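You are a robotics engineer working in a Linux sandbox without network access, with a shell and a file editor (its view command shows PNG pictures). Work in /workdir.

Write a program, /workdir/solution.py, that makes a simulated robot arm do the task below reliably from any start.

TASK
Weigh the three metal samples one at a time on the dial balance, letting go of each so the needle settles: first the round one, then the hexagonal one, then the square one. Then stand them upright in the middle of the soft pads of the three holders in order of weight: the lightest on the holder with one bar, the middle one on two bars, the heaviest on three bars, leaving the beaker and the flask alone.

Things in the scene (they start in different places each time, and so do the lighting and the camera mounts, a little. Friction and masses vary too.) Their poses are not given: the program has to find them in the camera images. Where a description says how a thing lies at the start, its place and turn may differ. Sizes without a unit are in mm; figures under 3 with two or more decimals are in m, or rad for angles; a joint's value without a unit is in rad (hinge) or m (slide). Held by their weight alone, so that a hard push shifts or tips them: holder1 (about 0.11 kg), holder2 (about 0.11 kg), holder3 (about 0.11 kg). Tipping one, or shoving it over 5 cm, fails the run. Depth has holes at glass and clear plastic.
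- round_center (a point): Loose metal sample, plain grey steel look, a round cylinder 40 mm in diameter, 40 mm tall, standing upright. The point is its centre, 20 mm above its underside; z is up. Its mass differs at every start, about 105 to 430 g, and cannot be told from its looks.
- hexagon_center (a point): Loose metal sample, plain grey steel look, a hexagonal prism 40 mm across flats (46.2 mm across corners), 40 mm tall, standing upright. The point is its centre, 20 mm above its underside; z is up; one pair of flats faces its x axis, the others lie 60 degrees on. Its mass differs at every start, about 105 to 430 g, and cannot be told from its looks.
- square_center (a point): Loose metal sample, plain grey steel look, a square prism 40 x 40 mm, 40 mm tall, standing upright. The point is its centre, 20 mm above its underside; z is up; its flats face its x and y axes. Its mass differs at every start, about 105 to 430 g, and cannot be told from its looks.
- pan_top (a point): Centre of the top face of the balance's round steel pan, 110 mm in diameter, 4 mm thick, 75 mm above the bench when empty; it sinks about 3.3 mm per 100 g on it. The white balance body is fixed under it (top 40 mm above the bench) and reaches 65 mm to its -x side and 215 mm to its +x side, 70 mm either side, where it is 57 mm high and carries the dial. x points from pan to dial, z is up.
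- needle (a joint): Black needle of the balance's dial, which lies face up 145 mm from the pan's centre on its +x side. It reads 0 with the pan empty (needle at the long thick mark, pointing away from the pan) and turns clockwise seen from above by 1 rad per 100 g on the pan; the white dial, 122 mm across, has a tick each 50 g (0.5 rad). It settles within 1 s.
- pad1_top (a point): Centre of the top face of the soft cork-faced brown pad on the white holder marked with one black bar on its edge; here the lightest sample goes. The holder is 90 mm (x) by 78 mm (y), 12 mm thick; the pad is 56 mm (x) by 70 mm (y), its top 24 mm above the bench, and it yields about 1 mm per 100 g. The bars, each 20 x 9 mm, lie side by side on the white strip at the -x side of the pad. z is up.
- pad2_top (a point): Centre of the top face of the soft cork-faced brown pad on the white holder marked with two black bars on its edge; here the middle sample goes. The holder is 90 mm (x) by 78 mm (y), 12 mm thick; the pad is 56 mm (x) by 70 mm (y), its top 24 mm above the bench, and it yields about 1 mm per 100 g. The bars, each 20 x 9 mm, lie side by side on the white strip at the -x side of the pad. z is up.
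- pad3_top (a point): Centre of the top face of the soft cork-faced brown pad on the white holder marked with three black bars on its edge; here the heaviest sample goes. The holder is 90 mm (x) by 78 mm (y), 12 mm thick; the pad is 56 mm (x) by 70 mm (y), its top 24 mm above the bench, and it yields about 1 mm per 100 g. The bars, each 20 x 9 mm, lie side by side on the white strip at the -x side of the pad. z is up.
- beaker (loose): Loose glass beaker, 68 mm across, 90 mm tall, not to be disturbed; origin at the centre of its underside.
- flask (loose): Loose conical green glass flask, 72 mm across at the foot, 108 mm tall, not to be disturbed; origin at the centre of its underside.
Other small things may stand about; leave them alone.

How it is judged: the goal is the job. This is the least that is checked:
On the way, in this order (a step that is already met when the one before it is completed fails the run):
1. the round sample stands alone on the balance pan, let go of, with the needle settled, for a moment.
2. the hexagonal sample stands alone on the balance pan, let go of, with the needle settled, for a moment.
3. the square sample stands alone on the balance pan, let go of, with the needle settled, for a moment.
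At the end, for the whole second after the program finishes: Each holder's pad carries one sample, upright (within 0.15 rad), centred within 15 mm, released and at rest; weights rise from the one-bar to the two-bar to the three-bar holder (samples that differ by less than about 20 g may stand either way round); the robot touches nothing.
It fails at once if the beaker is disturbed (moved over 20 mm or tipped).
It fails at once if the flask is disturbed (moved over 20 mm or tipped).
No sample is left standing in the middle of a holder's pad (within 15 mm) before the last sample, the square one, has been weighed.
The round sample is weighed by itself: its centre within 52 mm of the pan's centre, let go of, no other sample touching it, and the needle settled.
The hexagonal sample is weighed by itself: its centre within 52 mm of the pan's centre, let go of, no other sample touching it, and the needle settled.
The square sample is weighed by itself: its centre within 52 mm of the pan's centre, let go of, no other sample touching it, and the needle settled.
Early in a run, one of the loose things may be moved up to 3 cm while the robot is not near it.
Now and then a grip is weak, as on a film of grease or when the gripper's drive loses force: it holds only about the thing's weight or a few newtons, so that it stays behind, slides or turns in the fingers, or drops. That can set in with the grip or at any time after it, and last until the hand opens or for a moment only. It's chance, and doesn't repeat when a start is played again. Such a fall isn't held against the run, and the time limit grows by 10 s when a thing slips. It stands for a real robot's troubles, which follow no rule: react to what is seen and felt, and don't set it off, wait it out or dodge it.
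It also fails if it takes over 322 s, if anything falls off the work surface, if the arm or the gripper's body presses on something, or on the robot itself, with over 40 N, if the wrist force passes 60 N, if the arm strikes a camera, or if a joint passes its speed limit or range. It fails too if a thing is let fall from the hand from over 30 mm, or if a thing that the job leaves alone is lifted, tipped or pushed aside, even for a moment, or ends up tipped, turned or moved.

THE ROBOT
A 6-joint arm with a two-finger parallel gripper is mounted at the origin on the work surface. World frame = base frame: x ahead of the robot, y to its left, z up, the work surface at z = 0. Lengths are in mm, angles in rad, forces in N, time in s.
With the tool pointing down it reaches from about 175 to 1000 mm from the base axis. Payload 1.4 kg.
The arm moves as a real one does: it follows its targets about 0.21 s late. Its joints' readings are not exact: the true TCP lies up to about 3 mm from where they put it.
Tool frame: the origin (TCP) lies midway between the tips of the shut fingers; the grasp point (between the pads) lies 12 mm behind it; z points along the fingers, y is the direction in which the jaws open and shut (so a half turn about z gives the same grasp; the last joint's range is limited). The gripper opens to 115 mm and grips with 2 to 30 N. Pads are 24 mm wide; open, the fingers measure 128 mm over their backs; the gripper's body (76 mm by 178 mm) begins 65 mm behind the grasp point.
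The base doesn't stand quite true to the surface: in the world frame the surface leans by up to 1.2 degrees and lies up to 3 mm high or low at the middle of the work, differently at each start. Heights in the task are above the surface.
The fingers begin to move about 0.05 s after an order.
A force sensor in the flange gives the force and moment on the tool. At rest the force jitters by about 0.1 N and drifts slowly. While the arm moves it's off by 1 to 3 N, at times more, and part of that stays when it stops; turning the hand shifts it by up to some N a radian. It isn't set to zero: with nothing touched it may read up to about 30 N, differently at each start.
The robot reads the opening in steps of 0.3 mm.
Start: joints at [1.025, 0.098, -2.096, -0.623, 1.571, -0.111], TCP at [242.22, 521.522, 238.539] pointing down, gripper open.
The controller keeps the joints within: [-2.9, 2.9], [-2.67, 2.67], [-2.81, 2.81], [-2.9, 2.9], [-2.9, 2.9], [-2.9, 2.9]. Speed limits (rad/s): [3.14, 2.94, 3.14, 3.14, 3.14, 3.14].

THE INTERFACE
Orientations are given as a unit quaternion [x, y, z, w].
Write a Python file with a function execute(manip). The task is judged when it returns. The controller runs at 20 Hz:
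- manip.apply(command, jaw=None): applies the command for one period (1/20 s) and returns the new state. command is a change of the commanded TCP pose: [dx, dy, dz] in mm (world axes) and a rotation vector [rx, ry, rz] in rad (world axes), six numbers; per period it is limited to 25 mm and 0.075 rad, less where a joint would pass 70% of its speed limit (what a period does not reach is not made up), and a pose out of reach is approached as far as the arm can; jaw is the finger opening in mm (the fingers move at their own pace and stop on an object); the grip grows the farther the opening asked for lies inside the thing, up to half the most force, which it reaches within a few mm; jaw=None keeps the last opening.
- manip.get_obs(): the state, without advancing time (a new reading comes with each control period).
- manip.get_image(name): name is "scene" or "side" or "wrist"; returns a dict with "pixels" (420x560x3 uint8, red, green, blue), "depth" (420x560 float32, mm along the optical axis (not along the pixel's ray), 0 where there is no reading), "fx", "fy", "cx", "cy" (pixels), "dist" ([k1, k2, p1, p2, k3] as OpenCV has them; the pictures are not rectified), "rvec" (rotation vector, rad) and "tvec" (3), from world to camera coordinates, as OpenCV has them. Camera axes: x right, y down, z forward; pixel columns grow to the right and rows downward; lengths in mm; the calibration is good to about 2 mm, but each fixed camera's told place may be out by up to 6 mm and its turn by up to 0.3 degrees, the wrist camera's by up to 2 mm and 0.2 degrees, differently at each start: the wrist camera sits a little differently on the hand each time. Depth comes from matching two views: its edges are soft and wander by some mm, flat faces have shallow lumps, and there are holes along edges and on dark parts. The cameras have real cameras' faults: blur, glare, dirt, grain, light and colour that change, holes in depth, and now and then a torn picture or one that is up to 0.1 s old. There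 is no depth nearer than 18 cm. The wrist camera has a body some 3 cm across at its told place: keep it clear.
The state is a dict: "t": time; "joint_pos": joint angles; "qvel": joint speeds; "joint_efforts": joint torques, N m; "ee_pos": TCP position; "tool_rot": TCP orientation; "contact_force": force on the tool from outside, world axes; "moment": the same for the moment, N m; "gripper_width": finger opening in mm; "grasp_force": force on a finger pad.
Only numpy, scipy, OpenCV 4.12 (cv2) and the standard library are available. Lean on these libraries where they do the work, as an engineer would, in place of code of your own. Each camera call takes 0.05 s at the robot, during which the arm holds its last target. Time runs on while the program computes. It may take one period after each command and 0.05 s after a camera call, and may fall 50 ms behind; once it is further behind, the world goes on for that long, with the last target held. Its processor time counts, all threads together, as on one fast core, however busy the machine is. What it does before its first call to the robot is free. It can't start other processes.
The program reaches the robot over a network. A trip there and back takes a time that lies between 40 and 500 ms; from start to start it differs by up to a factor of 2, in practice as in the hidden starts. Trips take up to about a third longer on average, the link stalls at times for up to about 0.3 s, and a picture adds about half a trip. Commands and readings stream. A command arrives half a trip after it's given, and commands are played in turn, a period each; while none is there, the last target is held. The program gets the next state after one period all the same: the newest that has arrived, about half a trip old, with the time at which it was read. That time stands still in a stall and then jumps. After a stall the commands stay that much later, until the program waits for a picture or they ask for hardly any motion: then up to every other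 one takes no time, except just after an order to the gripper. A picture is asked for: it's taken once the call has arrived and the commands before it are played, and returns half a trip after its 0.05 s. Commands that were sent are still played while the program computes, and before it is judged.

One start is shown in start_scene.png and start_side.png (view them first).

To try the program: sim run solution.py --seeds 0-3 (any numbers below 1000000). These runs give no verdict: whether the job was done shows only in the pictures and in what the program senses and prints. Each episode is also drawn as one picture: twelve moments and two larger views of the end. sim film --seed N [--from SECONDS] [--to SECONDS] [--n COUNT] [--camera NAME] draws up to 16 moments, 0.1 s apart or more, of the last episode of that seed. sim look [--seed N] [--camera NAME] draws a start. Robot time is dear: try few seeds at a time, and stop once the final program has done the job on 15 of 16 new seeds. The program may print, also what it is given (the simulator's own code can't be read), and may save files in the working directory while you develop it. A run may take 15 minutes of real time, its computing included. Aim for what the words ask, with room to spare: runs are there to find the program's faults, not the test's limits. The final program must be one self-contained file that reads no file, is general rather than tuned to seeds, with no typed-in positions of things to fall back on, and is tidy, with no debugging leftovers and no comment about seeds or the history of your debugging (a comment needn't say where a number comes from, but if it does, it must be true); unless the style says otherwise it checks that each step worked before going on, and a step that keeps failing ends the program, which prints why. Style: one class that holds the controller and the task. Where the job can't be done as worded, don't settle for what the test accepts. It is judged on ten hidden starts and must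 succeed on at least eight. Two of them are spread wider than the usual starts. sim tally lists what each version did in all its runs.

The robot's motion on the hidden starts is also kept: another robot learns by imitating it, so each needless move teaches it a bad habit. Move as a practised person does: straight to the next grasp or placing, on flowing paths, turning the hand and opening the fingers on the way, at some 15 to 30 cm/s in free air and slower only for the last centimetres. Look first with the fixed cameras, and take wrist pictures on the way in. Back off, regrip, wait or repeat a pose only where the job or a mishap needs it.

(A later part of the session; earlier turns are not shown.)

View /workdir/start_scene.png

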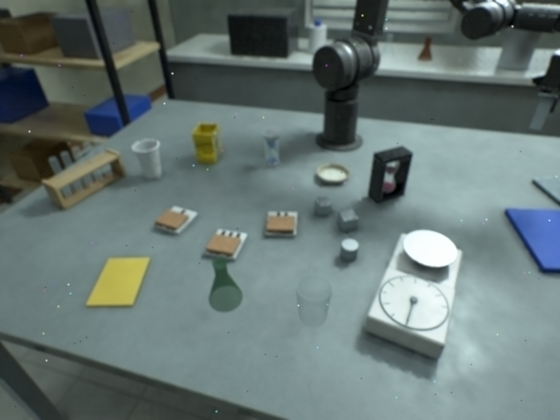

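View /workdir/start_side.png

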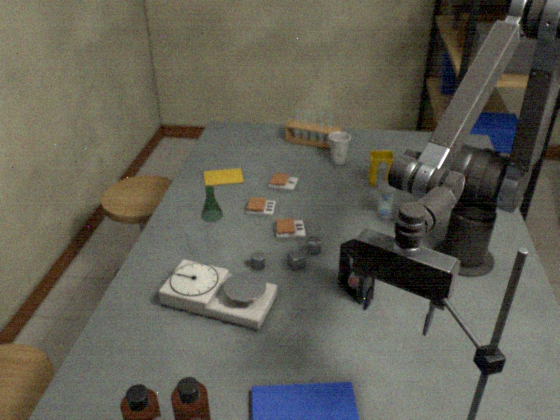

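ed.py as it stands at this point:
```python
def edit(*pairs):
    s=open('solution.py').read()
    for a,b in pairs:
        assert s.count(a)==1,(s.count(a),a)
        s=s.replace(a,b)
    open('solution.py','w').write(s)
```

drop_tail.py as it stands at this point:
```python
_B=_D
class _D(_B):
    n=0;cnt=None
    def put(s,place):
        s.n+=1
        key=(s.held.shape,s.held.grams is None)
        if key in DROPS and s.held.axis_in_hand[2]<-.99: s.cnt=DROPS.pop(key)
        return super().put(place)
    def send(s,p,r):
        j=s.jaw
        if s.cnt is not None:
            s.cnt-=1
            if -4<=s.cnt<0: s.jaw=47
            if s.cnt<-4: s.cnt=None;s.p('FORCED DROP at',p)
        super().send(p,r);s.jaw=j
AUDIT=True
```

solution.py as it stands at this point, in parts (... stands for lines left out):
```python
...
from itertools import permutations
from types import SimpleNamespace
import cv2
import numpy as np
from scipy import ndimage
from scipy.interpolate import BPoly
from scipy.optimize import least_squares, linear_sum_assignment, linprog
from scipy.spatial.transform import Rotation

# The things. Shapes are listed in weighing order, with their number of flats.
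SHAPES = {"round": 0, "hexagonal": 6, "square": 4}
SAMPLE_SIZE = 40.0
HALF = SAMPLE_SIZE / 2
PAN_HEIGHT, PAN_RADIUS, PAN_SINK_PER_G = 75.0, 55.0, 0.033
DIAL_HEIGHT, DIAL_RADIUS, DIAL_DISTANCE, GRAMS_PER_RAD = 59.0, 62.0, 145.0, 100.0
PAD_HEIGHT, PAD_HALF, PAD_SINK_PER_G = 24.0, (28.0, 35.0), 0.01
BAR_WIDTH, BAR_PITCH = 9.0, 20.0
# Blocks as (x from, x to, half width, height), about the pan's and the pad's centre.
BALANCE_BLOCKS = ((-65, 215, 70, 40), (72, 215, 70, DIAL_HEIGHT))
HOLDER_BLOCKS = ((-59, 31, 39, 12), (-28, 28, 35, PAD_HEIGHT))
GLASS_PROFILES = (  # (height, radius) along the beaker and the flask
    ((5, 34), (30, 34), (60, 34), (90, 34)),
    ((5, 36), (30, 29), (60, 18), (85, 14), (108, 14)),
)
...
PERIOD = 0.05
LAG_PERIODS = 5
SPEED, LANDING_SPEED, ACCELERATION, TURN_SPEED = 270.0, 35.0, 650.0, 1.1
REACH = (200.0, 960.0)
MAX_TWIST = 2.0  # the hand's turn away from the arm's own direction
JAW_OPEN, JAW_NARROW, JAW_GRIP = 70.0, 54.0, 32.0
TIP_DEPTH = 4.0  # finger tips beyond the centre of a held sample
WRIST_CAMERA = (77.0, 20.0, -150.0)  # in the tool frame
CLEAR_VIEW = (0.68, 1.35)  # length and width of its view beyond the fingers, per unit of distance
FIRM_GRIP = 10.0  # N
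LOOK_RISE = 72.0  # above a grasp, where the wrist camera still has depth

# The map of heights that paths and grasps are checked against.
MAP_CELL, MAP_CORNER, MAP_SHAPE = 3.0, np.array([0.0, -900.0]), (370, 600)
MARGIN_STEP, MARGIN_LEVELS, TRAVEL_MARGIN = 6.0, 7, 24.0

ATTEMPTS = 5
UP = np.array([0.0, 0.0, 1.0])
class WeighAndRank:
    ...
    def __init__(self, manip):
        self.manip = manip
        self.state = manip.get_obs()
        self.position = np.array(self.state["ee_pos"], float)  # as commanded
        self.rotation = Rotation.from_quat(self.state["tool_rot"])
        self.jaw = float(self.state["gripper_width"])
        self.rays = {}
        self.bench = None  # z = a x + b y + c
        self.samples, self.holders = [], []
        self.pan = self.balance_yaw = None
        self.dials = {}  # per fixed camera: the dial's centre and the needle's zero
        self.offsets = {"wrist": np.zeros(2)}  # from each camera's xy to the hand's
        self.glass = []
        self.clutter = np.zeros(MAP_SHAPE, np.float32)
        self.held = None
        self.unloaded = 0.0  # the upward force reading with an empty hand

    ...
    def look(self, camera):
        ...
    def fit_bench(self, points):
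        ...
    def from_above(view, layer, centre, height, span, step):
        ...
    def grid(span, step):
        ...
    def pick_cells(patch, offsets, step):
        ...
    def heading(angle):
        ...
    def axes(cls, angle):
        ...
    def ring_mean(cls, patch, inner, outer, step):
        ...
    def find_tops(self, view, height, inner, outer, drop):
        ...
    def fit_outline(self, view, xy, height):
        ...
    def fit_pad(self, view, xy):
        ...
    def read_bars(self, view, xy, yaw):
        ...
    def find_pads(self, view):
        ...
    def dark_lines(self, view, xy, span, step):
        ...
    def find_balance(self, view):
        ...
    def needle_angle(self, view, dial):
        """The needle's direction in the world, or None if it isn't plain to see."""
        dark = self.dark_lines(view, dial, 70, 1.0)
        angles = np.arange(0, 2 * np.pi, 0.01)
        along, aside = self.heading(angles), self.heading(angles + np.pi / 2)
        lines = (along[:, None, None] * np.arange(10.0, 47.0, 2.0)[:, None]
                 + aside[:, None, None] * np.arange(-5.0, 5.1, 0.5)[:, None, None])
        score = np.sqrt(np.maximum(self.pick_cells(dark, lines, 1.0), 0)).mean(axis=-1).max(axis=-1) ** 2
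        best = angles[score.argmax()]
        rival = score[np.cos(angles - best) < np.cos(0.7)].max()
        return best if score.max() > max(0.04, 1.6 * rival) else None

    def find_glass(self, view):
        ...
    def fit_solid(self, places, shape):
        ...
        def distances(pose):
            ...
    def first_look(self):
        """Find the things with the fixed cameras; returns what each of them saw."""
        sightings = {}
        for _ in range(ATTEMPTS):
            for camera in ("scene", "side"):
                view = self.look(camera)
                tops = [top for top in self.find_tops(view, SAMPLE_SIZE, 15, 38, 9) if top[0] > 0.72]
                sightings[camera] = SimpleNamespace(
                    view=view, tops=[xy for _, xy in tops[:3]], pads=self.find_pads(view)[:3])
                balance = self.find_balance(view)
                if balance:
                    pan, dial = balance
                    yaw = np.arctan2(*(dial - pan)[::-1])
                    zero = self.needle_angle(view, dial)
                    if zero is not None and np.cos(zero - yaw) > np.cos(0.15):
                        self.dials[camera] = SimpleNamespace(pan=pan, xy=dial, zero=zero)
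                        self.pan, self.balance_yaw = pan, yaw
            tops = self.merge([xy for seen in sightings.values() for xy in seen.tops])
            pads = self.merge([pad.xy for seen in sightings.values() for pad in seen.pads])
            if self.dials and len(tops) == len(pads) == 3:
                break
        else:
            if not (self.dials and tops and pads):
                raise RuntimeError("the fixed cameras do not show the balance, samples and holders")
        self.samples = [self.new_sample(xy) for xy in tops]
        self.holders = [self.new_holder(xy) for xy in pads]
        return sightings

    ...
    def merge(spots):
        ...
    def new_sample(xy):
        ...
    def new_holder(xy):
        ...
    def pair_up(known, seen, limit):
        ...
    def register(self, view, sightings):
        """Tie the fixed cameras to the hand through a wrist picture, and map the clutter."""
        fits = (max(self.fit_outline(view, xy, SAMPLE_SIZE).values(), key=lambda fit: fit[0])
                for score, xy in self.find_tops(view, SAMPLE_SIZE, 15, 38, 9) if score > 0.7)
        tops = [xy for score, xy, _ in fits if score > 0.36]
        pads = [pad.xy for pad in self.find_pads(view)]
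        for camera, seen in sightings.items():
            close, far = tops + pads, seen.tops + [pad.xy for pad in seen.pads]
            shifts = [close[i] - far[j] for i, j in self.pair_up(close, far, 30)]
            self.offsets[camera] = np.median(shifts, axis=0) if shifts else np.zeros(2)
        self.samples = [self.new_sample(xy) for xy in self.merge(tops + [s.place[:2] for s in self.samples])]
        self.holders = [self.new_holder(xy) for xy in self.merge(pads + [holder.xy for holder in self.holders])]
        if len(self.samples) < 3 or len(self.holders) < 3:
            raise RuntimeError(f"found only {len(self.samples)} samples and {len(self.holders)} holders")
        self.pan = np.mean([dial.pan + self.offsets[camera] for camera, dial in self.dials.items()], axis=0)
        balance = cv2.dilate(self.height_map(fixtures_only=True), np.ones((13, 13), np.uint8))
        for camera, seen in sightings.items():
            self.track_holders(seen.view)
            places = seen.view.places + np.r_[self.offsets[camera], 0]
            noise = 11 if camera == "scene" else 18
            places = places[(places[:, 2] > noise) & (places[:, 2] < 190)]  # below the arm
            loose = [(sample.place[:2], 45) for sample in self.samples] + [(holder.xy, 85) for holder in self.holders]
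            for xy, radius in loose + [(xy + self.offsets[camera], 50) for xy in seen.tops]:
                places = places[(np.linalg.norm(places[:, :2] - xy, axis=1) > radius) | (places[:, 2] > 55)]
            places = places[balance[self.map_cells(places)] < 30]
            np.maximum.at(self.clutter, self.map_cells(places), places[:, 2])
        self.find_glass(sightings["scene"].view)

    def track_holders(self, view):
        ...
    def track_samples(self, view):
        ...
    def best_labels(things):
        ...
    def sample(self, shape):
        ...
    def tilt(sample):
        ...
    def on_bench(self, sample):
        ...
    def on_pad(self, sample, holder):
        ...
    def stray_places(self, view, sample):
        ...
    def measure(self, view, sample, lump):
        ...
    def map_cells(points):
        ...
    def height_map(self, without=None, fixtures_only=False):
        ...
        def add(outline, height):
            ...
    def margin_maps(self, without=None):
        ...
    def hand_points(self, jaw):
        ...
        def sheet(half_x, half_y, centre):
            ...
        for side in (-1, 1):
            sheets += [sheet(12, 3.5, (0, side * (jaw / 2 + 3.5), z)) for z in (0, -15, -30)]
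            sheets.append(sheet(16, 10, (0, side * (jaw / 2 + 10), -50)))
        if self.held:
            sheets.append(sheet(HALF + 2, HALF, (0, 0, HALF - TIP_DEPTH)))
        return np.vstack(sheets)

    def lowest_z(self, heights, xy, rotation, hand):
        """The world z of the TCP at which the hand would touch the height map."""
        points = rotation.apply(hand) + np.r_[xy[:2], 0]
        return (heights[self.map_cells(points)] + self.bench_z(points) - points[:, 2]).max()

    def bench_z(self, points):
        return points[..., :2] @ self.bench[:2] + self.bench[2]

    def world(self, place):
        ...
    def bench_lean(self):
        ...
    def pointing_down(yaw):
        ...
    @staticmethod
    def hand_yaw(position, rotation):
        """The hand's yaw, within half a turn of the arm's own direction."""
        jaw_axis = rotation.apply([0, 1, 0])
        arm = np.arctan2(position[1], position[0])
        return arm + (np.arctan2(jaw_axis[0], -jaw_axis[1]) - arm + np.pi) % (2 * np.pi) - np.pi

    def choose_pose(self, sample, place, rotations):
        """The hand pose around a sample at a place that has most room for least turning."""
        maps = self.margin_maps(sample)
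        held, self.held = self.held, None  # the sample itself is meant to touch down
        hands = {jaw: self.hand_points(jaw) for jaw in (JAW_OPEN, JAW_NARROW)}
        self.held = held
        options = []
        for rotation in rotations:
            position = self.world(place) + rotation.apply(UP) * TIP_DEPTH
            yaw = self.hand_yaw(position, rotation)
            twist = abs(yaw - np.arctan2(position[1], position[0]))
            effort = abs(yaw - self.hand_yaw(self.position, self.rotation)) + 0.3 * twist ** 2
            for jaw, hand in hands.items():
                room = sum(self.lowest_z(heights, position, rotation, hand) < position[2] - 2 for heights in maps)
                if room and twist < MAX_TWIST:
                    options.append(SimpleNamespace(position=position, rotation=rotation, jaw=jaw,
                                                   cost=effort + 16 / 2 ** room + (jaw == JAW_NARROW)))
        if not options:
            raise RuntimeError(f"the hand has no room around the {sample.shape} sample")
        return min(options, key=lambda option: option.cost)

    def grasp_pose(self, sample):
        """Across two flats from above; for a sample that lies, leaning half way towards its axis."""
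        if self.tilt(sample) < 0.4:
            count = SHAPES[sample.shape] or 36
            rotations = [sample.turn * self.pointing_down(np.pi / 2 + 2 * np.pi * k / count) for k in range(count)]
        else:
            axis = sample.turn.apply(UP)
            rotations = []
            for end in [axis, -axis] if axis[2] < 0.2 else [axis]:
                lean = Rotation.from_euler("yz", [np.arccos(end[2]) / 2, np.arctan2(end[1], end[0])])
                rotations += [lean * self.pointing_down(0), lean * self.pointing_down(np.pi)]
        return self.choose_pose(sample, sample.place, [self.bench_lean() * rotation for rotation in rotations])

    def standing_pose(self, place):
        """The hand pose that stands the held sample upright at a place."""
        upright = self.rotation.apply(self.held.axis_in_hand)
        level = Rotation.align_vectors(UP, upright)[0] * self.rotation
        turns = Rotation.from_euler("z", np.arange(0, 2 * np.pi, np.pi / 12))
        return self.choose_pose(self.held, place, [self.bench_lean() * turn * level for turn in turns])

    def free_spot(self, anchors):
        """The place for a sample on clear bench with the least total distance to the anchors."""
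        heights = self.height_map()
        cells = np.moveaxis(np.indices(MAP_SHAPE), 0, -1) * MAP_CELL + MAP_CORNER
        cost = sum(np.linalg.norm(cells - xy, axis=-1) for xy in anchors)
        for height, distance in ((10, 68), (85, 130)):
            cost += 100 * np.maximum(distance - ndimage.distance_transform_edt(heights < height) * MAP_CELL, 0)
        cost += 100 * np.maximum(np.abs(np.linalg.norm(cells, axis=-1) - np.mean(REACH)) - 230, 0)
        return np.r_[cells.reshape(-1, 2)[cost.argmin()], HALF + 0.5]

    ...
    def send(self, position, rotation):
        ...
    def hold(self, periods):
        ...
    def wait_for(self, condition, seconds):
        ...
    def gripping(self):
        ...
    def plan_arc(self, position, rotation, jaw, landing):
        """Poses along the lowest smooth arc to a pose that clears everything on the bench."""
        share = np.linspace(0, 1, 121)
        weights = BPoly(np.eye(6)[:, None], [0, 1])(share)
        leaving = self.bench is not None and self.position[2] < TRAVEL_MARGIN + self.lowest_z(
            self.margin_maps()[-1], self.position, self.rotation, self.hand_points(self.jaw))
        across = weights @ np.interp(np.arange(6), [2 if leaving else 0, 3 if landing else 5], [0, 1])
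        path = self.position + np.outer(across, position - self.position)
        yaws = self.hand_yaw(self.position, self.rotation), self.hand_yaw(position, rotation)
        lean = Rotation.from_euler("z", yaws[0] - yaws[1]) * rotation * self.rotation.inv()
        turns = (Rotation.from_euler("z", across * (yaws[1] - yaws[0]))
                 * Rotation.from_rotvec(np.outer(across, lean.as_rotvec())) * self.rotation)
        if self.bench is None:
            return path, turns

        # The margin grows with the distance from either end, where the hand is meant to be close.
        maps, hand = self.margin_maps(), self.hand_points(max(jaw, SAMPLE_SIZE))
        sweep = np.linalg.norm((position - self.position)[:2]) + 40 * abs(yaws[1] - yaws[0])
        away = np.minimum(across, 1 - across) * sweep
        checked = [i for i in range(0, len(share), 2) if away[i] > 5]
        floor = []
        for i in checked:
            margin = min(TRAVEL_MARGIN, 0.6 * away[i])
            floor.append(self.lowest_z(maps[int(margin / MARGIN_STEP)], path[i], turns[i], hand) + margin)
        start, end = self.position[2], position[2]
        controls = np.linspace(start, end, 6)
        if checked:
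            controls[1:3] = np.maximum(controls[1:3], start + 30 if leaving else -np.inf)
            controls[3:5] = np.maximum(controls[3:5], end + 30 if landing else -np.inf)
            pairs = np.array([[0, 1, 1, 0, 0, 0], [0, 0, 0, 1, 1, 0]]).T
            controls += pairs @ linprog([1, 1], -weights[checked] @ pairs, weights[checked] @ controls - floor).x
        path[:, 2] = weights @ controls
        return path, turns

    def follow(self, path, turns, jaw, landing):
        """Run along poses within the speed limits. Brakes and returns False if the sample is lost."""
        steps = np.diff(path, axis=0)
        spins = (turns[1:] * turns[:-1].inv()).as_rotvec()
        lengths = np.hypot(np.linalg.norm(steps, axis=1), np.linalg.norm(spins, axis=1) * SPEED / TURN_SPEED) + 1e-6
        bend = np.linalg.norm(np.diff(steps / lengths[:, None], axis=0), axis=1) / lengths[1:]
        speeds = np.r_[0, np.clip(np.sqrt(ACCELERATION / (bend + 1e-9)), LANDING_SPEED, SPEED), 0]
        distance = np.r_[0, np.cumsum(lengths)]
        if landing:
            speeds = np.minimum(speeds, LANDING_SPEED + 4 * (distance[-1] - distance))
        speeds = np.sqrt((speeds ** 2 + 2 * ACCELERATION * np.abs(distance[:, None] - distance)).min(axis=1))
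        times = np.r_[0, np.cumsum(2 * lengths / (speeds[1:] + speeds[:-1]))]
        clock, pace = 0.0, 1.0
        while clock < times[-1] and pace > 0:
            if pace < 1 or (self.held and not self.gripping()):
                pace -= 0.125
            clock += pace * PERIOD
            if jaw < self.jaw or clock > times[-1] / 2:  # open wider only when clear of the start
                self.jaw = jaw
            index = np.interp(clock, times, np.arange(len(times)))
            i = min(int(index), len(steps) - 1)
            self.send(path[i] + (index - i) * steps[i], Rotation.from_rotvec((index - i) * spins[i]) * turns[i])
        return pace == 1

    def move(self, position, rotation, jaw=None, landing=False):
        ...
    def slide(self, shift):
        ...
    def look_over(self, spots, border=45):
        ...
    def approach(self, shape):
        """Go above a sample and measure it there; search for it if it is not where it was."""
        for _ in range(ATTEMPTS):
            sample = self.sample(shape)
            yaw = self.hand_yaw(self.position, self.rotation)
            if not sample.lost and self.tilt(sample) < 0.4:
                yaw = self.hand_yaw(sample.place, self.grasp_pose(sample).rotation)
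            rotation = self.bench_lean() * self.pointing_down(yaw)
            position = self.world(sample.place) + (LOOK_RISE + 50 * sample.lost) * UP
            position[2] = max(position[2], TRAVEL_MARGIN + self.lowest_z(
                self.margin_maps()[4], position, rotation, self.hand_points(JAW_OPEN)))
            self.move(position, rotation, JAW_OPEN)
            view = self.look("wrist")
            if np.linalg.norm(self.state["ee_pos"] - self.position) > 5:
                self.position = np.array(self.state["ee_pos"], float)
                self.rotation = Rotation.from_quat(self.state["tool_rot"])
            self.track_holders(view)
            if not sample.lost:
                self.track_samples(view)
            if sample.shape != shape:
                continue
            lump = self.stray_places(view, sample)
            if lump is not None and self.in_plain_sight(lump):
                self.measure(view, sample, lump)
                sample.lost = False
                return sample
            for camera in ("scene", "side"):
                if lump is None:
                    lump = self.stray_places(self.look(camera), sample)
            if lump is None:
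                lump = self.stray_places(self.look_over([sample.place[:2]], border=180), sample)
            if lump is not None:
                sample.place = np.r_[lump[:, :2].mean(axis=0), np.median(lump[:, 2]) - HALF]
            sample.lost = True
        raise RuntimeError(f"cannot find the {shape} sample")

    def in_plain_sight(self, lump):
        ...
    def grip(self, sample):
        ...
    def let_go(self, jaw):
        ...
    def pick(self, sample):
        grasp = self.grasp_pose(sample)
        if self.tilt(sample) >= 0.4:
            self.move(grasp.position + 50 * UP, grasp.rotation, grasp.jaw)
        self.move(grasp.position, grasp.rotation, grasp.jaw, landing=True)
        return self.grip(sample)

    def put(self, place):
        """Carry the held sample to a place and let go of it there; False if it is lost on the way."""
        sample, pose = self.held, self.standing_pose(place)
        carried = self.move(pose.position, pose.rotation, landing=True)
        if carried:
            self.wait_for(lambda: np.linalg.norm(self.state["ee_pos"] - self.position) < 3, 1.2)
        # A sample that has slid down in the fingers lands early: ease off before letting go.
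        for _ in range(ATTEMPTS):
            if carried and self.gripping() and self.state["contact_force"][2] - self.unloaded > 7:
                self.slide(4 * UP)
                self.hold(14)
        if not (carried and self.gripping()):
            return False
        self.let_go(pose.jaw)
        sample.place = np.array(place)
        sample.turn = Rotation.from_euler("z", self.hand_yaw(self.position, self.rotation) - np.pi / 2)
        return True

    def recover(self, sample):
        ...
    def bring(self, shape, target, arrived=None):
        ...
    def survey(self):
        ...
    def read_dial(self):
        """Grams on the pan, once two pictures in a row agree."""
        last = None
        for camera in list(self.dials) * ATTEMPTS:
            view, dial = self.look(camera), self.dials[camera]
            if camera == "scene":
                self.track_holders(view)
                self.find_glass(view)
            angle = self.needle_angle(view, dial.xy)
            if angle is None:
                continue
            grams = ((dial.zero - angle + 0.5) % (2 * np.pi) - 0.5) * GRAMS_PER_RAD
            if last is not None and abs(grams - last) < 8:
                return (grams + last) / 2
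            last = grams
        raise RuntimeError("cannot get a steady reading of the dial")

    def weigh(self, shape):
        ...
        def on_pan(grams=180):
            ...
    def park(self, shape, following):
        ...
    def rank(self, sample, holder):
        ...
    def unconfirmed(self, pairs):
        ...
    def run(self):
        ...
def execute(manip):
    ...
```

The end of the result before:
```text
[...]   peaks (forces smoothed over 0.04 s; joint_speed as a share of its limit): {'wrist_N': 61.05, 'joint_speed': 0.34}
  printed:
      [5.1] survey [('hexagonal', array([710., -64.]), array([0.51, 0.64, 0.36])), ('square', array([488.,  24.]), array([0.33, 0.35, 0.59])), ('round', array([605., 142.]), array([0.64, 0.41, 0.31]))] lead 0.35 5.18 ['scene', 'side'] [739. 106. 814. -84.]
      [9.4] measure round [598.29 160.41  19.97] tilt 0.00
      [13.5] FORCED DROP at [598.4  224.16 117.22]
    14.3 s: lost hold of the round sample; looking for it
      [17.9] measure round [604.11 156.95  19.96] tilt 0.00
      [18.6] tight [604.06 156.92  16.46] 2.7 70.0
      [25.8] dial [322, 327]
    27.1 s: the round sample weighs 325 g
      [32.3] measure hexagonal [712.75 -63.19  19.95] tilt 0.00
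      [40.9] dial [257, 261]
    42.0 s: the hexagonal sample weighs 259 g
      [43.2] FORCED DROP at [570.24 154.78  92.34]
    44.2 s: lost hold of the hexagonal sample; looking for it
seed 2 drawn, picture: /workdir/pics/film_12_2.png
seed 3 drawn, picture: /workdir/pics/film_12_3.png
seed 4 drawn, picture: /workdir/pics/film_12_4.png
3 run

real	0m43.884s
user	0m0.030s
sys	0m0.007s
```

```bash
cd /workdir; sim film --seed 4 --from 43.2 --to 44.5 --n 12 --camera scene; sim film --seed 2 --from 48 --to 50.4 --n 4 --camera side
```

View /workdir/pics/film_12_2.png

```text
picture: /workdir/pics/part_0_4.png
picture: /workdir/pics/part_1_2.png
```

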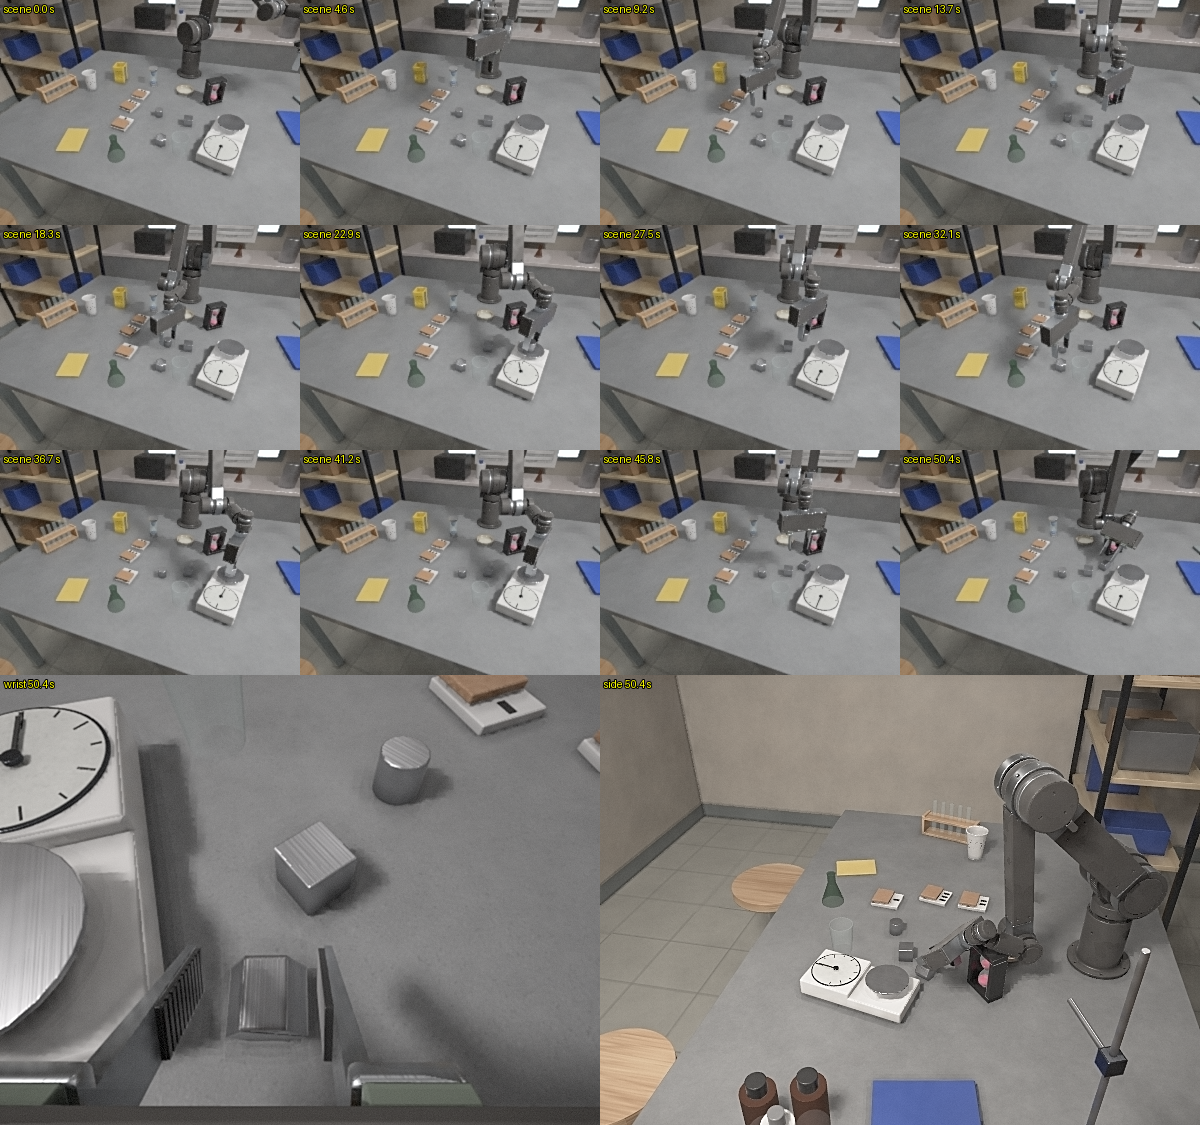

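View /workdir/pics/part_0_4.png

```bash
cd /workdir; cat > probe2.py <<'E'
import numpy as np,pickle
def execute(m):
    L=[]
    for c in ([5,-10,4,0,0,-.02],[0,0,0,0,.02,0],[2,0,0,0,-.04,0],[0,0,1,.02,.02,0],[3,0,0,-.035,0,0.02]):
        for i in range(35): L.append(m.apply(np.array(c,float)))
    for i in range(15): L.append(m.apply(np.zeros(6)))
    pickle.dump(L,open('data/kin.pkl','wb'))
E
sim run probe2.py --seeds 0 | head -3
cat > kin.py <<'E'
import pickle,numpy as np
from scipy.spatial.transform import Rotation as R
np.set_printoptions(precision=3,suppress=True)
O=pickle.load(open('data/kin.pkl','rb'))+[l[2] for l in pickle.load(open('data/r244312.pkl','rb'))[1]][::5]
q=np.array([o['joint_pos'] for o in O]);P=np.array([o['ee_pos'] for o in O]);Z=R.from_quat([o['tool_rot'] for o in O]).apply([0,0,1])
Rz=R.from_euler('z',-q[:,0]);P=Rz.apply(P);Z=Rz.apply(Z)
for i in range(0,200,15): print(q[i],P[i],Z[i])
for s2 in(1,-1):
  for s3 in (1,-1):
    a=[q[:,1],q[:,1]+s2*q[:,2],q[:,1]+s2*q[:,2]+s3*q[:,3]];o=0*q[:,0]
    cols=[]
    for x in a: cols+=[np.c_[np.cos(x),o,-np.sin(x)],np.c_[np.sin(x),o,np.cos(x)]]
    cols+=[Z,np.c_[o,o+1,o],np.c_[o,o,o+1]]
    A=np.stack([c.ravel() for c in cols],1);c=np.linalg.lstsq(A,P.ravel(),rcond=None)[0];print(s2,s3,c,(A@c-P.ravel()).std())
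E
python3 kin.py
```

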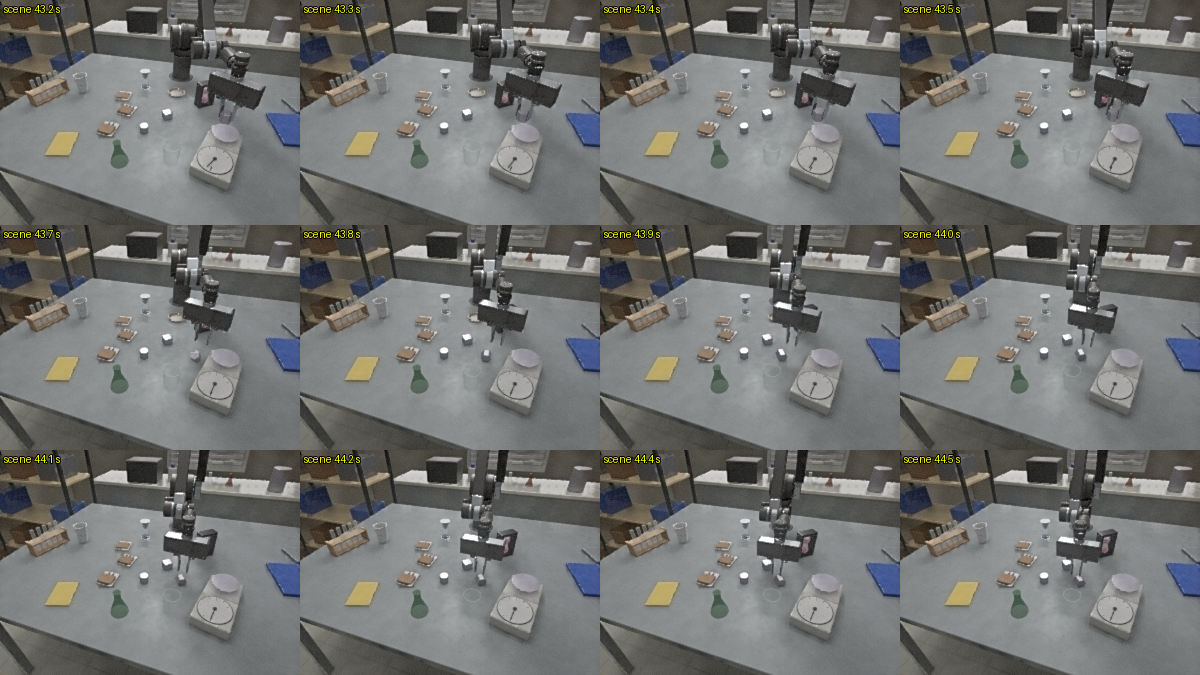

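```text
seed 0: ran (11.1 s)
  peaks (forces smoothed over 0.04 s; joint_speed as a share of its limit): {'wrist_N': 0.95, 'joint_speed': 0.45}
seed 0 drawn, picture: /workdir/pics/film_13_0.png
[ 1.025  0.099 -2.097 -0.622  1.571 -0.111] [570.666  63.921 237.317] [-0.002  0.    -1.   ]
[ 0.998  0.068 -2.115 -0.607  1.571 -0.107] [560.183  63.927 242.664] [-0.005  0.    -1.   ]
[ 0.713 -0.209 -2.217 -0.438  1.571 -0.106] [480.562  63.923 302.38 ] [ 0.001  0.    -1.   ]
[ 0.354 -0.361 -2.184 -0.253  1.571 -0.167] [444.983  63.917 360.657] [ 0. -0. -1.]
[ 0.225 -0.27  -2.012  0.032  1.617 -0.215] [443.769  73.71  378.717] [-0.202  0.046 -0.978]
[ 0.2   -0.098 -1.814  0.361  1.669 -0.26 ] [441.782  84.714 378.845] [-0.483  0.098 -0.87 ]
[ 0.196 -0.08  -1.802  0.342  1.665 -0.262] [452.363  83.928 377.654] [-0.471  0.094 -0.877]
[ 0.236 -0.308 -2.149 -0.369  1.547 -0.2  ] [484.694  58.859 378.416] [ 0.099 -0.024 -0.995]
[ 0.275 -0.262 -2.434 -1.226  1.428 -0.2  ] [512.862  33.733 374.056] [ 0.579 -0.142 -0.803]
[ 0.127 -0.336 -2.316 -0.848  1.781 -0.154] [504.457 108.142 394.35 ] [ 0.416  0.209 -0.885]
[-0.003 -0.313 -2.173 -0.442  2.111 -0.19 ] [485.564 172.954 409.677] [ 0.13   0.515 -0.847]
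[ 0.093 -0.16  -1.922 -0.174  1.846 -0.308] [531.523 121.485 414.906] [-0.016  0.272 -0.962]
[ 0.261  0.004 -1.73  -0.055  1.359 -0.391] [584.811  19.406 414.948] [-0.106 -0.21  -0.972]
[ 0.905 -0.002 -2.178 -0.606  1.571 -0.091] [532.65   63.928 247.19 ] [ 0.001  0.    -1.   ]
1 1 [1040.841   36.316  476.027  474.483 -138.591  -78.525  175.507   65.069
  250.934] 10.395160427445163
1 -1 [1051.669   -3.396  349.958  227.713    6.624  162.018  227.811   63.416
  322.599] 13.486413687232126
-1 1 [ -0.   434.44   0.   443.94   0.   168.39 211.87  63.92 276.99] 1.9632048020199775e-13
-1 -1 [ 44.548 438.374 -65.625 680.682 113.725 -99.217 239.4    63.05  340.774] 16.887201879075697
```

```bash
cd /workdir; cat > t3.py <<'E'
import pickle,glob,numpy as np
from solution import *
np.set_printoptions(precision=2,suppress=True,linewidth=200)
class M:
    def get_obs(s): return s.o
    def get_image(s,n): return s.im
WeighAndRank.hold=lambda s,n:None
tiles=[]
for f in glob.glob('data/r*.pkl'):
    ims=pickle.load(open(f,'rb'))[0];m=M();m.o=ims[0][1];w=WeighAndRank(m);D={};print(f)
    for n,o,im in ims:
        if n=='wrist': continue
        m.im=im;v=w.look(n)
        if n not in D: D[n]=w.find_balance(v);d=D[n][1]-D[n][0];print('yaw',np.arctan2(d[1],d[0])%6.283)
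        dial=D[n][1];dark=w.dark_lines(v,dial,72,1.)
        C=w.grid(4,.5).reshape(-1,2);best=None
        for r in(60,61,62,63,64):
            sc=np.sqrt(np.maximum(0,w.pick_cells(dark,C[:,None]+r*w.heading(np.arange(0,6.28,.05)),1.))).mean(1)
            if best is None or sc.max()>best[0]: best=(sc.max(),r,C[sc.argmax()])
        c=best[2];eye=-v.turn.T@v.shift;par=(dial-eye[:2])/(eye[2]-59)
        A=np.arange(0,6.283,.005);res=[]
        for dh in(-1,0,1,2,3):
            sc=np.sqrt(np.maximum(0,w.pick_cells(dark,c+par*dh+w.heading(A)[:,None]*np.arange(14,48,2.)[:,None],1.))).mean(1);res.append(A[ndimage.gaussian_filter1d(sc,5,mode='wrap').argmax()])
        print(n,round(o['t']),best[1],c,round(w.needle_angle(v,dial),2),np.array(res))
        tiles.append(cv2.resize(np.nan_to_num(w.from_above(v,v.grey,dial,59,72,1.)).astype(np.uint8),(220,220)))
tiles=tiles[:len(tiles)//7*7];cv2.imwrite('o.png',np.vstack([np.hstack(tiles[i:i+7]) for i in range(0,len(tiles),7)]))
E
python3 t3.py
```

View /workdir/o.png

```text
data/r214148.pkl
yaw 0.2247111684146427
scene 0 62 [-0.5  1. ] 0.21 [0.27 0.26 0.24 0.22 0.21]
yaw 0.1920480172407301
side 1 62 [0. 1.] 0.25 [0.08 0.11 0.14 0.18 0.21]
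scene 15 61 [0.5 0.5] 3.73 [3.62 3.65 3.67 3.7  3.73]
side 16 62 [0.  0.5] 3.76 [3.9  3.87 3.83 3.8  3.77]
scene 29 62 [-0.5  1. ] 3.97 [3.85 3.89 3.92 3.95 3.98]
side 30 62 [0.  0.5] 3.99 [4.11 4.08 4.04 4.01 3.99]
scene 50 62 [-0.5  1. ] 5.28 [5.16 5.18 5.21 5.23 5.25]
side 51 62 [0.5 0. ] 5.26 [5.23 5.24 5.25 5.25 5.25]
scene 72 62 [0. 1.] 0.21 [0.28 0.26 0.24 0.22 0.21]
data/r244312.pkl
yaw 6.047987784279344
scene 1 63 [-0.5 -1. ] 6.06 [6.03 6.03 6.03 6.04 6.04]
yaw 6.047987784279344
side 2 64 [ 2. -2.] 6.06 [5.96 6.   6.03 6.05 6.08]
scene 15 63 [-1.5 -1. ] 3.43 [3.39 3.4  3.41 3.42 3.43]
side 16 64 [ 2.  -2.5] 3.41 [3.52 3.48 3.45 3.41 3.37]
scene 29 63 [-1.5 -1. ] 2.1 [2.18 2.16 2.13 2.11 2.08]
side 30 64 [ 2.  -2.5] 2.09 [2.12 2.11 2.1  2.1  2.09]
scene 45 63 [-1.5 -1. ] 1.97 [2.04 2.02 2.   1.97 1.95]
side 46 64 [ 2. -2.] 1.99 [1.98 1.97 1.97 1.97 1.97]
scene 69 63 [-1.5 -1. ] 6.06 [6.03 6.04 6.04 6.04 6.04]
data/r257201.pkl
yaw 0.04107277859045407
scene 1 63 [-1.  -0.5] 0.0 [0.06 0.05 0.04 0.04 0.03]
yaw 0.027390408474862536
side 2 63 [0. 0.] 0.09 [6.19 6.22 6.25 0.01 0.04]
scene 11 63 [-1.  -0.5] 0.0 [0.06 0.05 0.04 0.04 0.03]
scene 19 63 [-1.  -0.5] 0.0 [0.06 0.05 0.04 0.04 0.03]
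scene 27 63 [-0.5 -0.5] 2.88 [2.9  2.9  2.89 2.89 2.89]
side 28 63 [ 0.  -0.5] 2.87 [3.   2.96 2.94 2.91 2.88]
scene 29 63 [-0.5 -0.5] 2.88 [2.9  2.89 2.89 2.89 2.89]
side 30 63 [-0.5  0.5] 2.88 [3.   2.98 2.95 2.92 2.89]
scene 31 63 [-0.5 -0.5] 2.88 [2.9  2.89 2.89 2.89 2.89]
side 31 63 [0. 0.] 2.88 [3.   2.97 2.94 2.91 2.88]
scene 32 63 [-0.5 -0.5] 2.88 [2.9  2.89 2.89 2.89 2.89]
side 33 63 [-0.5  0.5] 2.88 [3.01 2.98 2.95 2.92 2.89]
scene 34 63 [-0.5 -0.5] 2.88 [2.9  2.89 2.89 2.89 2.89]
side 35 63 [0. 0.] 2.87 [3.   2.98 2.95 2.92 2.89]
```

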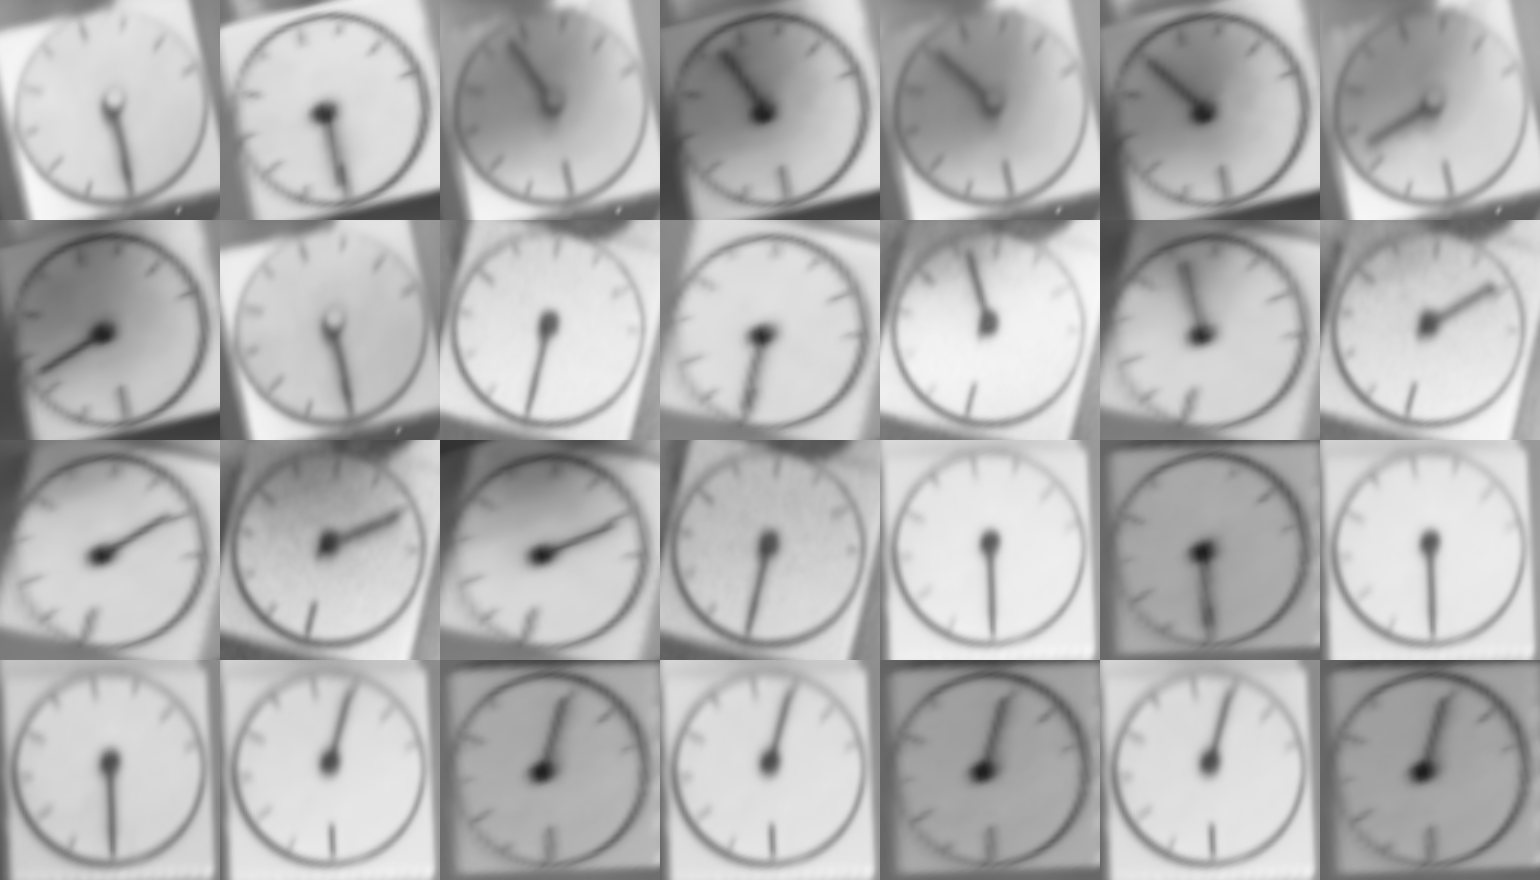

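```bash
cd /workdir; python3 - <<'E'
from ed import edit
s=open('solution.py').read()
old=s[s.index("        dark = self.dark_lines(view, dial, 70, 1.0)"):s.index("        best = angles[score.argmax()]")]
edit((old,"""        dark = np.sqrt(np.maximum(self.dark_lines(view, dial, 72, 1.0), 0))
        angles = np.arange(0, 2 * np.pi, 0.01)
        centres = self.grid(5, 0.5).reshape(-1, 2)
        rims = centres[:, None] + DIAL_RADIUS * self.heading(angles[::5])
        eye = -view.shift @ view.turn
        parallax = NEEDLE_RISE * (dial - eye[:2]) / (eye[2] - DIAL_HEIGHT)
        hub = centres[self.pick_cells(dark, rims, 1.0).mean(axis=1).argmax()] + parallax
        spokes = hub + self.heading(angles)[:, None] * np.arange(14.0, 48.0, 2.0)[:, None]
        score = ndimage.gaussian_filter1d(self.pick_cells(dark, spokes, 1.0).mean(axis=1), 2.5, mode="wrap") ** 2
"""),
("145.0, 100.0\n","145.0, 100.0\nNEEDLE_RISE = 2.7  # above the dial's rim\n"),
("59.0, 62.0","59.0, 62.5"),
("# per fixed camera: the dial's centre and the needle's zero","# per fixed camera: the centres of pan and dial, and the needle at rest"),
("""                        self.pan, self.balance_yaw = pan, yaw
""",""),
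("""        balance = cv2.dilate(self.height_map(""","""        self.balance_yaw = np.angle(sum(np.exp(1j * dial.zero) for dial in self.dials.values()))
        balance = cv2.dilate(self.height_map("""),
("""        \"\"\"Grams on the pan, once two pictures in a row agree.\"\"\"
        last = None
""","""        \"\"\"Grams on the pan, once two pictures agree.\"\"\"
        readings = []
"""),
("""((dial.zero - angle + 0.5) % (2 * np.pi) - 0.5) * GRAMS_PER_RAD
            if last is not None and abs(grams - last) < 8:
                return (grams + last) / 2
            last = grams
""","""((self.balance_yaw - angle + 0.5) % (2 * np.pi) - 0.5) * GRAMS_PER_RAD
            for earlier in readings:
                if abs(grams - earlier) < 8:
                    return (grams + earlier) / 2
            readings.append(grams)
"""),
("""            view, dial = self.look(camera), self.dials[camera]
""","""            view = self.look(camera)
"""),
("self.needle_angle(view, dial.xy)","self.needle_angle(view, self.dials[camera].xy)"),
("FIRM_GRIP =","WRIST_BACK, WRIST_LINK, WRIST_ASIDE = 212.0, 168.0, 64.0  # TCP to joint 5, on to joint 4, off the arm's plane\nFIRM_GRIP ="),
("""    def lowest_z(self, heights, xy, rotation, hand):
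        \"\"\"The world z of the TCP at which the hand would touch the height map.\"\"\"
        points = rotation.apply(hand) + np.r_[xy[:2], 0]
""","""    def wrist_points(self, position, rotation):
        \"\"\"Points on the underside of the arm's wrist, for a TCP pose.\"\"\"
        forward = rotation.apply(UP)
        joint5 = position - WRIST_BACK * forward
        swing = np.arctan2(joint5[1], joint5[0]) - np.arcsin(WRIST_ASIDE / max(np.hypot(*joint5[:2]), WRIST_ASIDE))
        aside = np.r_[self.heading(swing + np.pi / 2), 0]
        link = np.cross(forward, aside)
        joint4 = joint5 - WRIST_LINK * link / np.linalg.norm(link)
        square = self.grid(45, 9).reshape(-1, 2)
        underside = np.c_[square @ self.axes(swing), np.full(len(square), -50)]
        return np.vstack([underside + hub for hub in (joint5, (joint4 + joint5) / 2, joint4, joint4 - WRIST_ASIDE * aside)])

    def lowest_z(self, heights, xy, rotation, hand):
        \"\"\"The world z of the TCP at which the hand or the wrist would touch the height map.\"\"\"
        position = np.r_[xy[:2], 0]
        points = np.vstack([position + rotation.apply(hand), self.wrist_points(position, rotation)])
"""),
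("""    def choose_pose(self, sample, place, rotations):
        \"\"\"The hand pose around a sample at a place that has most room for least turning.\"\"\"""",
"""    def choose_pose(self, sample, place, rotations, second_best=()):
        \"\"\"The hand pose around a sample at a place that has most room for least turning.\"\"\""""),
("""        for rotation in rotations:
            position = self.world""","""        for rotation in self.bench_lean() * Rotation.concatenate(rotations):
            position = self.world"""),
("""        if not options:
            raise""","""        if not options and second_best:
            return self.choose_pose(sample, place, second_best)
        if not options:
            raise"""),
(s[s.index("    def grasp_pose"):s.index("    def free_spot")],'''    def grasp_pose(self, sample):
        """Across two flats from above; for a sample that lies, leaning half way towards its axis if there is room."""
        if self.tilt(sample) < LYING:
            count = SHAPES[sample.shape] or 36
            yaws = np.pi / 2 + 2 * np.pi * np.arange(count) / count
            return self.choose_pose(sample, sample.place, [sample.turn * self.pointing_down(yaw) for yaw in yaws])
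        axis = sample.turn.apply(UP)
        leaning, plumb = [], []
        for end in [axis, -axis] if axis[2] < 0.2 else [axis]:
            yaw = np.arctan2(end[1], end[0])
            for flip in (0, np.pi):
                leaning.append(Rotation.from_euler("yz", [np.arccos(end[2]) / 2, yaw]) * self.pointing_down(flip))
                plumb.append(self.pointing_down(yaw + flip))
        return self.choose_pose(sample, sample.place, leaning, plumb)

    def release_pose(self, place):
        """The hand pose that stands the held sample at a place; one held crosswise can only be laid there."""
        axis = self.held.axis_in_hand if self.held.axis_in_hand[2] < -0.6 else -UP
        level = Rotation.align_vectors(UP, self.rotation.apply(axis))[0] * self.rotation
        turns = Rotation.from_euler("z", np.arange(0, 2 * np.pi, np.pi / 12))
        return self.choose_pose(self.held, place, [turn * level for turn in turns])

'''),
("self.standing_pose(place)","self.release_pose(place)"),
("self.tilt(sample) < 0.4:\n                yaw","self.tilt(sample) < LYING:\n                yaw"),
("self.tilt(sample) >= 0.4","self.tilt(sample) >= LYING"),
("HALF = SAMPLE_SIZE / 2\n","HALF = SAMPLE_SIZE / 2\nLYING = 0.4  # a sample tilted further than this has fallen over\n"),
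("+ 40 * abs(yaws[1] - yaws[0])","+ 40 * abs(yaws[1] - yaws[0]) + 60 * lean.magnitude()"),
("pace -= 0.125","pace -= 0.25"),
)
E
sed -i 's/if -4<=s.cnt<0: s.jaw=47/if -3<=s.cnt<0: s.jaw=44/' drop_tail.py
(cat solution.py dbg_tail.py drop_tail.py; echo "DROPS={('round',False):22,('hexagonal',False):19,('square',False):30}") > dbg.py; time sim run dbg.py --seeds 2-4
```

```text
seed 2: ran (78.89 s, 2.68 s of it while the program computed)
  peaks (forces smoothed over 0.04 s; joint_speed as a share of its limit): {'wrist_N': 11.23, 'joint_speed': 0.33}
  printed:
      [5.5] survey [('square', array([536.,  94.]), array([0.38, 0.35, 0.68])), ('hexagonal', array([695.,  10.]), array([0.51, 0.66, 0.39])), ('round', array([515., -55.]), array([0.57, 0.35, 0.27]))] lead 0.38 5.51 ['scene', 'side'] [ 713.   96.  818. -139.]
      [8.1] measure round [516.75 -54.79  19.63] tilt 0.00
      [16.3] dial [270, 268]
    17.7 s: the round sample weighs 269 g
      [19.0] FORCED DROP at [585.36  33.59  83.1 ]
    20.6 s: lost hold of the round sample; looking for it
      [23.1] measure round [574.44 102.15  19.6 ] tilt 0.01
      [23.1] tight [695.37  10.15  20.31] 8.6 70.0
      [25.3] measure hexagonal [696.64  13.4   19.69] tilt 0.00
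      [25.3] tight [696.65  13.43  20.03] 8.5 70.0
      [33.4] dial [294, 291]
    34.7 s: the hexagonal sample weighs 292 g
      [35.9] FORCED DROP at [538.3   71.77  95.38]
    36.8 s: lost hold of the hexagonal sample; looking for it
      [41.0] measure hexagonal [488.28 147.47  19.76] tilt 1.57
      [41.0] tight [488.3  147.5   20.35] 10.1 54.0
      [41.0] tight [488.3  147.5   20.35] 10.1 54.0
      [44.3] grip True 44.604 13.053862325355396
      [49.4] measure hexagonal [448.7   65.09  19.83] tilt 1.56
      [51.9] grip True 43.596000000000004 14.063599537601021
      [55.7] measure hexagonal [443.62  59.27  19.77] tilt 1.57
      [58.1] grip True 43.596000000000004 13.815291531116905
      [61.2] measure hexagonal [444.28  58.47  19.75] tilt 1.57
      [63.7] grip True 43.596000000000004 14.400497172179598
      [66.8] measure hexagonal [444.77  57.09  19.83] tilt 1.57
      [69.2] grip True 43.344 14.071295629597671
      [72.2] measure hexagonal [445.67  56.03  19.82] tilt 1.57
      [74.7] grip True 43.344 14.182995792816655
      [74.8] ease 7.025542359338827
    Traceback (most recent call last):
      File "/workdir/dbg.py", line 1043, in execute
        w.run();print('T',w.state['t'],'pics',len(r.ims))
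        ~~~~~^^
      File "/workdir/dbg.py", line 972, in run
        self.park(shape, following)
        ~~~~~~~~~^^^^^^^^^^^^^^^^^^
      File "/workdir/dbg.py", line 951, in park
        self.bring(shape, lambda: self.free_spot(anchors), self.on_bench)
        ~~~~~~~~~~^^^^^^^^^^^^^^^^^^^^^^^^^^^^^^^^^^^^^^^^^^^^^^^^^^^^^^^
      File "/workdir/dbg.py", line 887, in bring
        raise RuntimeError(f"keeps losing the {shape} sample")
    RuntimeError: keeps losing the hexagonal sample
    
    id 266500
seed 3: ran (90.19 s, 3.03 s of it while the program computed)
  peaks (forces smoothed over 0.04 s; joint_speed as a share of its limit): {'wrist_N': 7.46, 'joint_speed': 0.36}
  printed:
      [5.7] survey [('square', array([509.,  44.]), array([0.34, 0.35, 0.66])), ('hexagonal', array([448.,  -9.]), array([0.49, 0.61, 0.35])), ('round', array([704., -59.]), array([0.46, 0.35, 0.25]))] lead 0.22 5.35 ['scene', 'side'] [ 716.   56.  786. -134.]
      [8.7] measure round [686.49 -55.91  19.95] tilt 0.00
      [18.1] dial [342, 342]
    19.4 s: the round sample weighs 342 g
      [20.7] FORCED DROP at [480.08 129.04  30.93]
    22.0 s: lost hold of the round sample; looking for it
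      [26.0] measure round [416.7  115.21  19.64] tilt 1.57
      [26.0] tight [413.97 114.64  14.08] 3.4 70.0
      [37.3] measure round [478.7  131.99  19.97] tilt 0.00
      [40.4] measure hexagonal [448.65  -8.29  19.95] tilt 0.00
      [48.4] dial [336, 334]
    49.7 s: the hexagonal sample weighs 335 g
      [50.9] FORCED DROP at [566.99 135.29  46.89]
    52.2 s: lost hold of the hexagonal sample; looking for it
      [54.4] measure hexagonal [621.38 109.9   20.09] tilt 1.57
      [57.6] grip True 45.36 14.987846160717794
      [62.3] measure hexagonal [565.58 135.83  20.1 ] tilt 1.57
      [64.7] grip True 45.36 14.988415083864162
      [67.7] measure hexagonal [566.31 135.9   20.08] tilt 1.57
      [70.2] grip True 45.36 14.982777294589908
      [73.3] measure hexagonal [566.33 135.69  20.06] tilt 1.57
      [75.7] grip True 45.36 14.97271242801304
      [78.8] measure hexagonal [566.05 135.8   20.09] tilt 1.57
      [81.2] grip True 45.36 14.966143760188118
      [84.4] measure hexagonal [566.92 135.88  20.08] tilt 1.57
      [86.8] grip True 45.36 14.980594223495132
    Traceback (most recent call last):
      File "/workdir/dbg.py", line 1043, in execute
        w.run();print('T',w.state['t'],'pics',len(r.ims))
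        ~~~~~^^
      File "/workdir/dbg.py", line 972, in run
        self.park(shape, following)
        ~~~~~~~~~^^^^^^^^^^^^^^^^^^
      File "/workdir/dbg.py", line 951, in park
        self.bring(shape, lambda: self.free_spot(anchors), self.on_bench)
        ~~~~~~~~~~^^^^^^^^^^^^^^^^^^^^^^^^^^^^^^^^^^^^^^^^^^^^^^^^^^^^^^^
      File "/workdir/dbg.py", line 887, in bring
        raise RuntimeError(f"keeps losing the {shape} sample")
    RuntimeError: keeps losing the hexagonal sample
    
    id 257201
seed 4: ran (58.51 s, 2.51 s of it while the program computed)
  peaks (forces smoothed over 0.04 s; joint_speed as a share of its limit): {'wrist_N': 6.67, 'joint_speed': 0.34}
  printed:
      [5.0] survey [('square', array([488.,  24.]), array([0.31, 0.35, 0.61])), ('hexagonal', array([710., -64.]), array([0.48, 0.62, 0.36])), ('round', array([605., 142.]), array([0.66, 0.42, 0.31]))] lead 0.38 5.05 ['scene', 'side'] [739. 106. 814. -84.]
      [9.4] measure round [598.15 160.42  19.98] tilt 0.00
      [17.5] dial [322, 321]
    18.7 s: the round sample weighs 322 g
      [20.0] FORCED DROP at [612.14  67.61  83.27]
    20.8 s: lost hold of the round sample; looking for it
      [24.9] measure round [550.23 152.01  19.63] tilt 1.57
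      [30.9] measure round [550.73 152.66  19.65] tilt 1.57
      [37.7] measure round [551.76 153.08  19.56] tilt 1.57
      [42.8] measure round [552.04 153.44  19.51] tilt 1.56
      [47.9] measure round [552.4  153.79  19.69] tilt 1.57
      [53.0] measure round [552.62 153.99  19.62] tilt 1.57
    Traceback (most recent call last):
      File "/workdir/dbg.py", line 1043, in execute
        w.run();print('T',w.state['t'],'pics',len(r.ims))
        ~~~~~^^
      File "/workdir/dbg.py", line 972, in run
        self.park(shape, following)
        ~~~~~~~~~^^^^^^^^^^^^^^^^^^
      File "/workdir/dbg.py", line 951, in park
        self.bring(shape, lambda: self.free_spot(anchors), self.on_bench)
        ~~~~~~~~~~^^^^^^^^^^^^^^^^^^^^^^^^^^^^^^^^^^^^^^^^^^^^^^^^^^^^^^^
      File "/workdir/dbg.py", line 887, in bring
        raise RuntimeError(f"keeps losing the {shape} sample")
    RuntimeError: keeps losing the round sample
    
    id 216110
seed 2 drawn, picture: /workdir/pics/film_16_2.png
seed 3 drawn, picture: /workdir/pics/film_16_3.png
seed 4 drawn, picture: /workdir/pics/film_16_4.png
3 run

real	1m11.710s
user	0m0.024s
sys	0m0.004s
```

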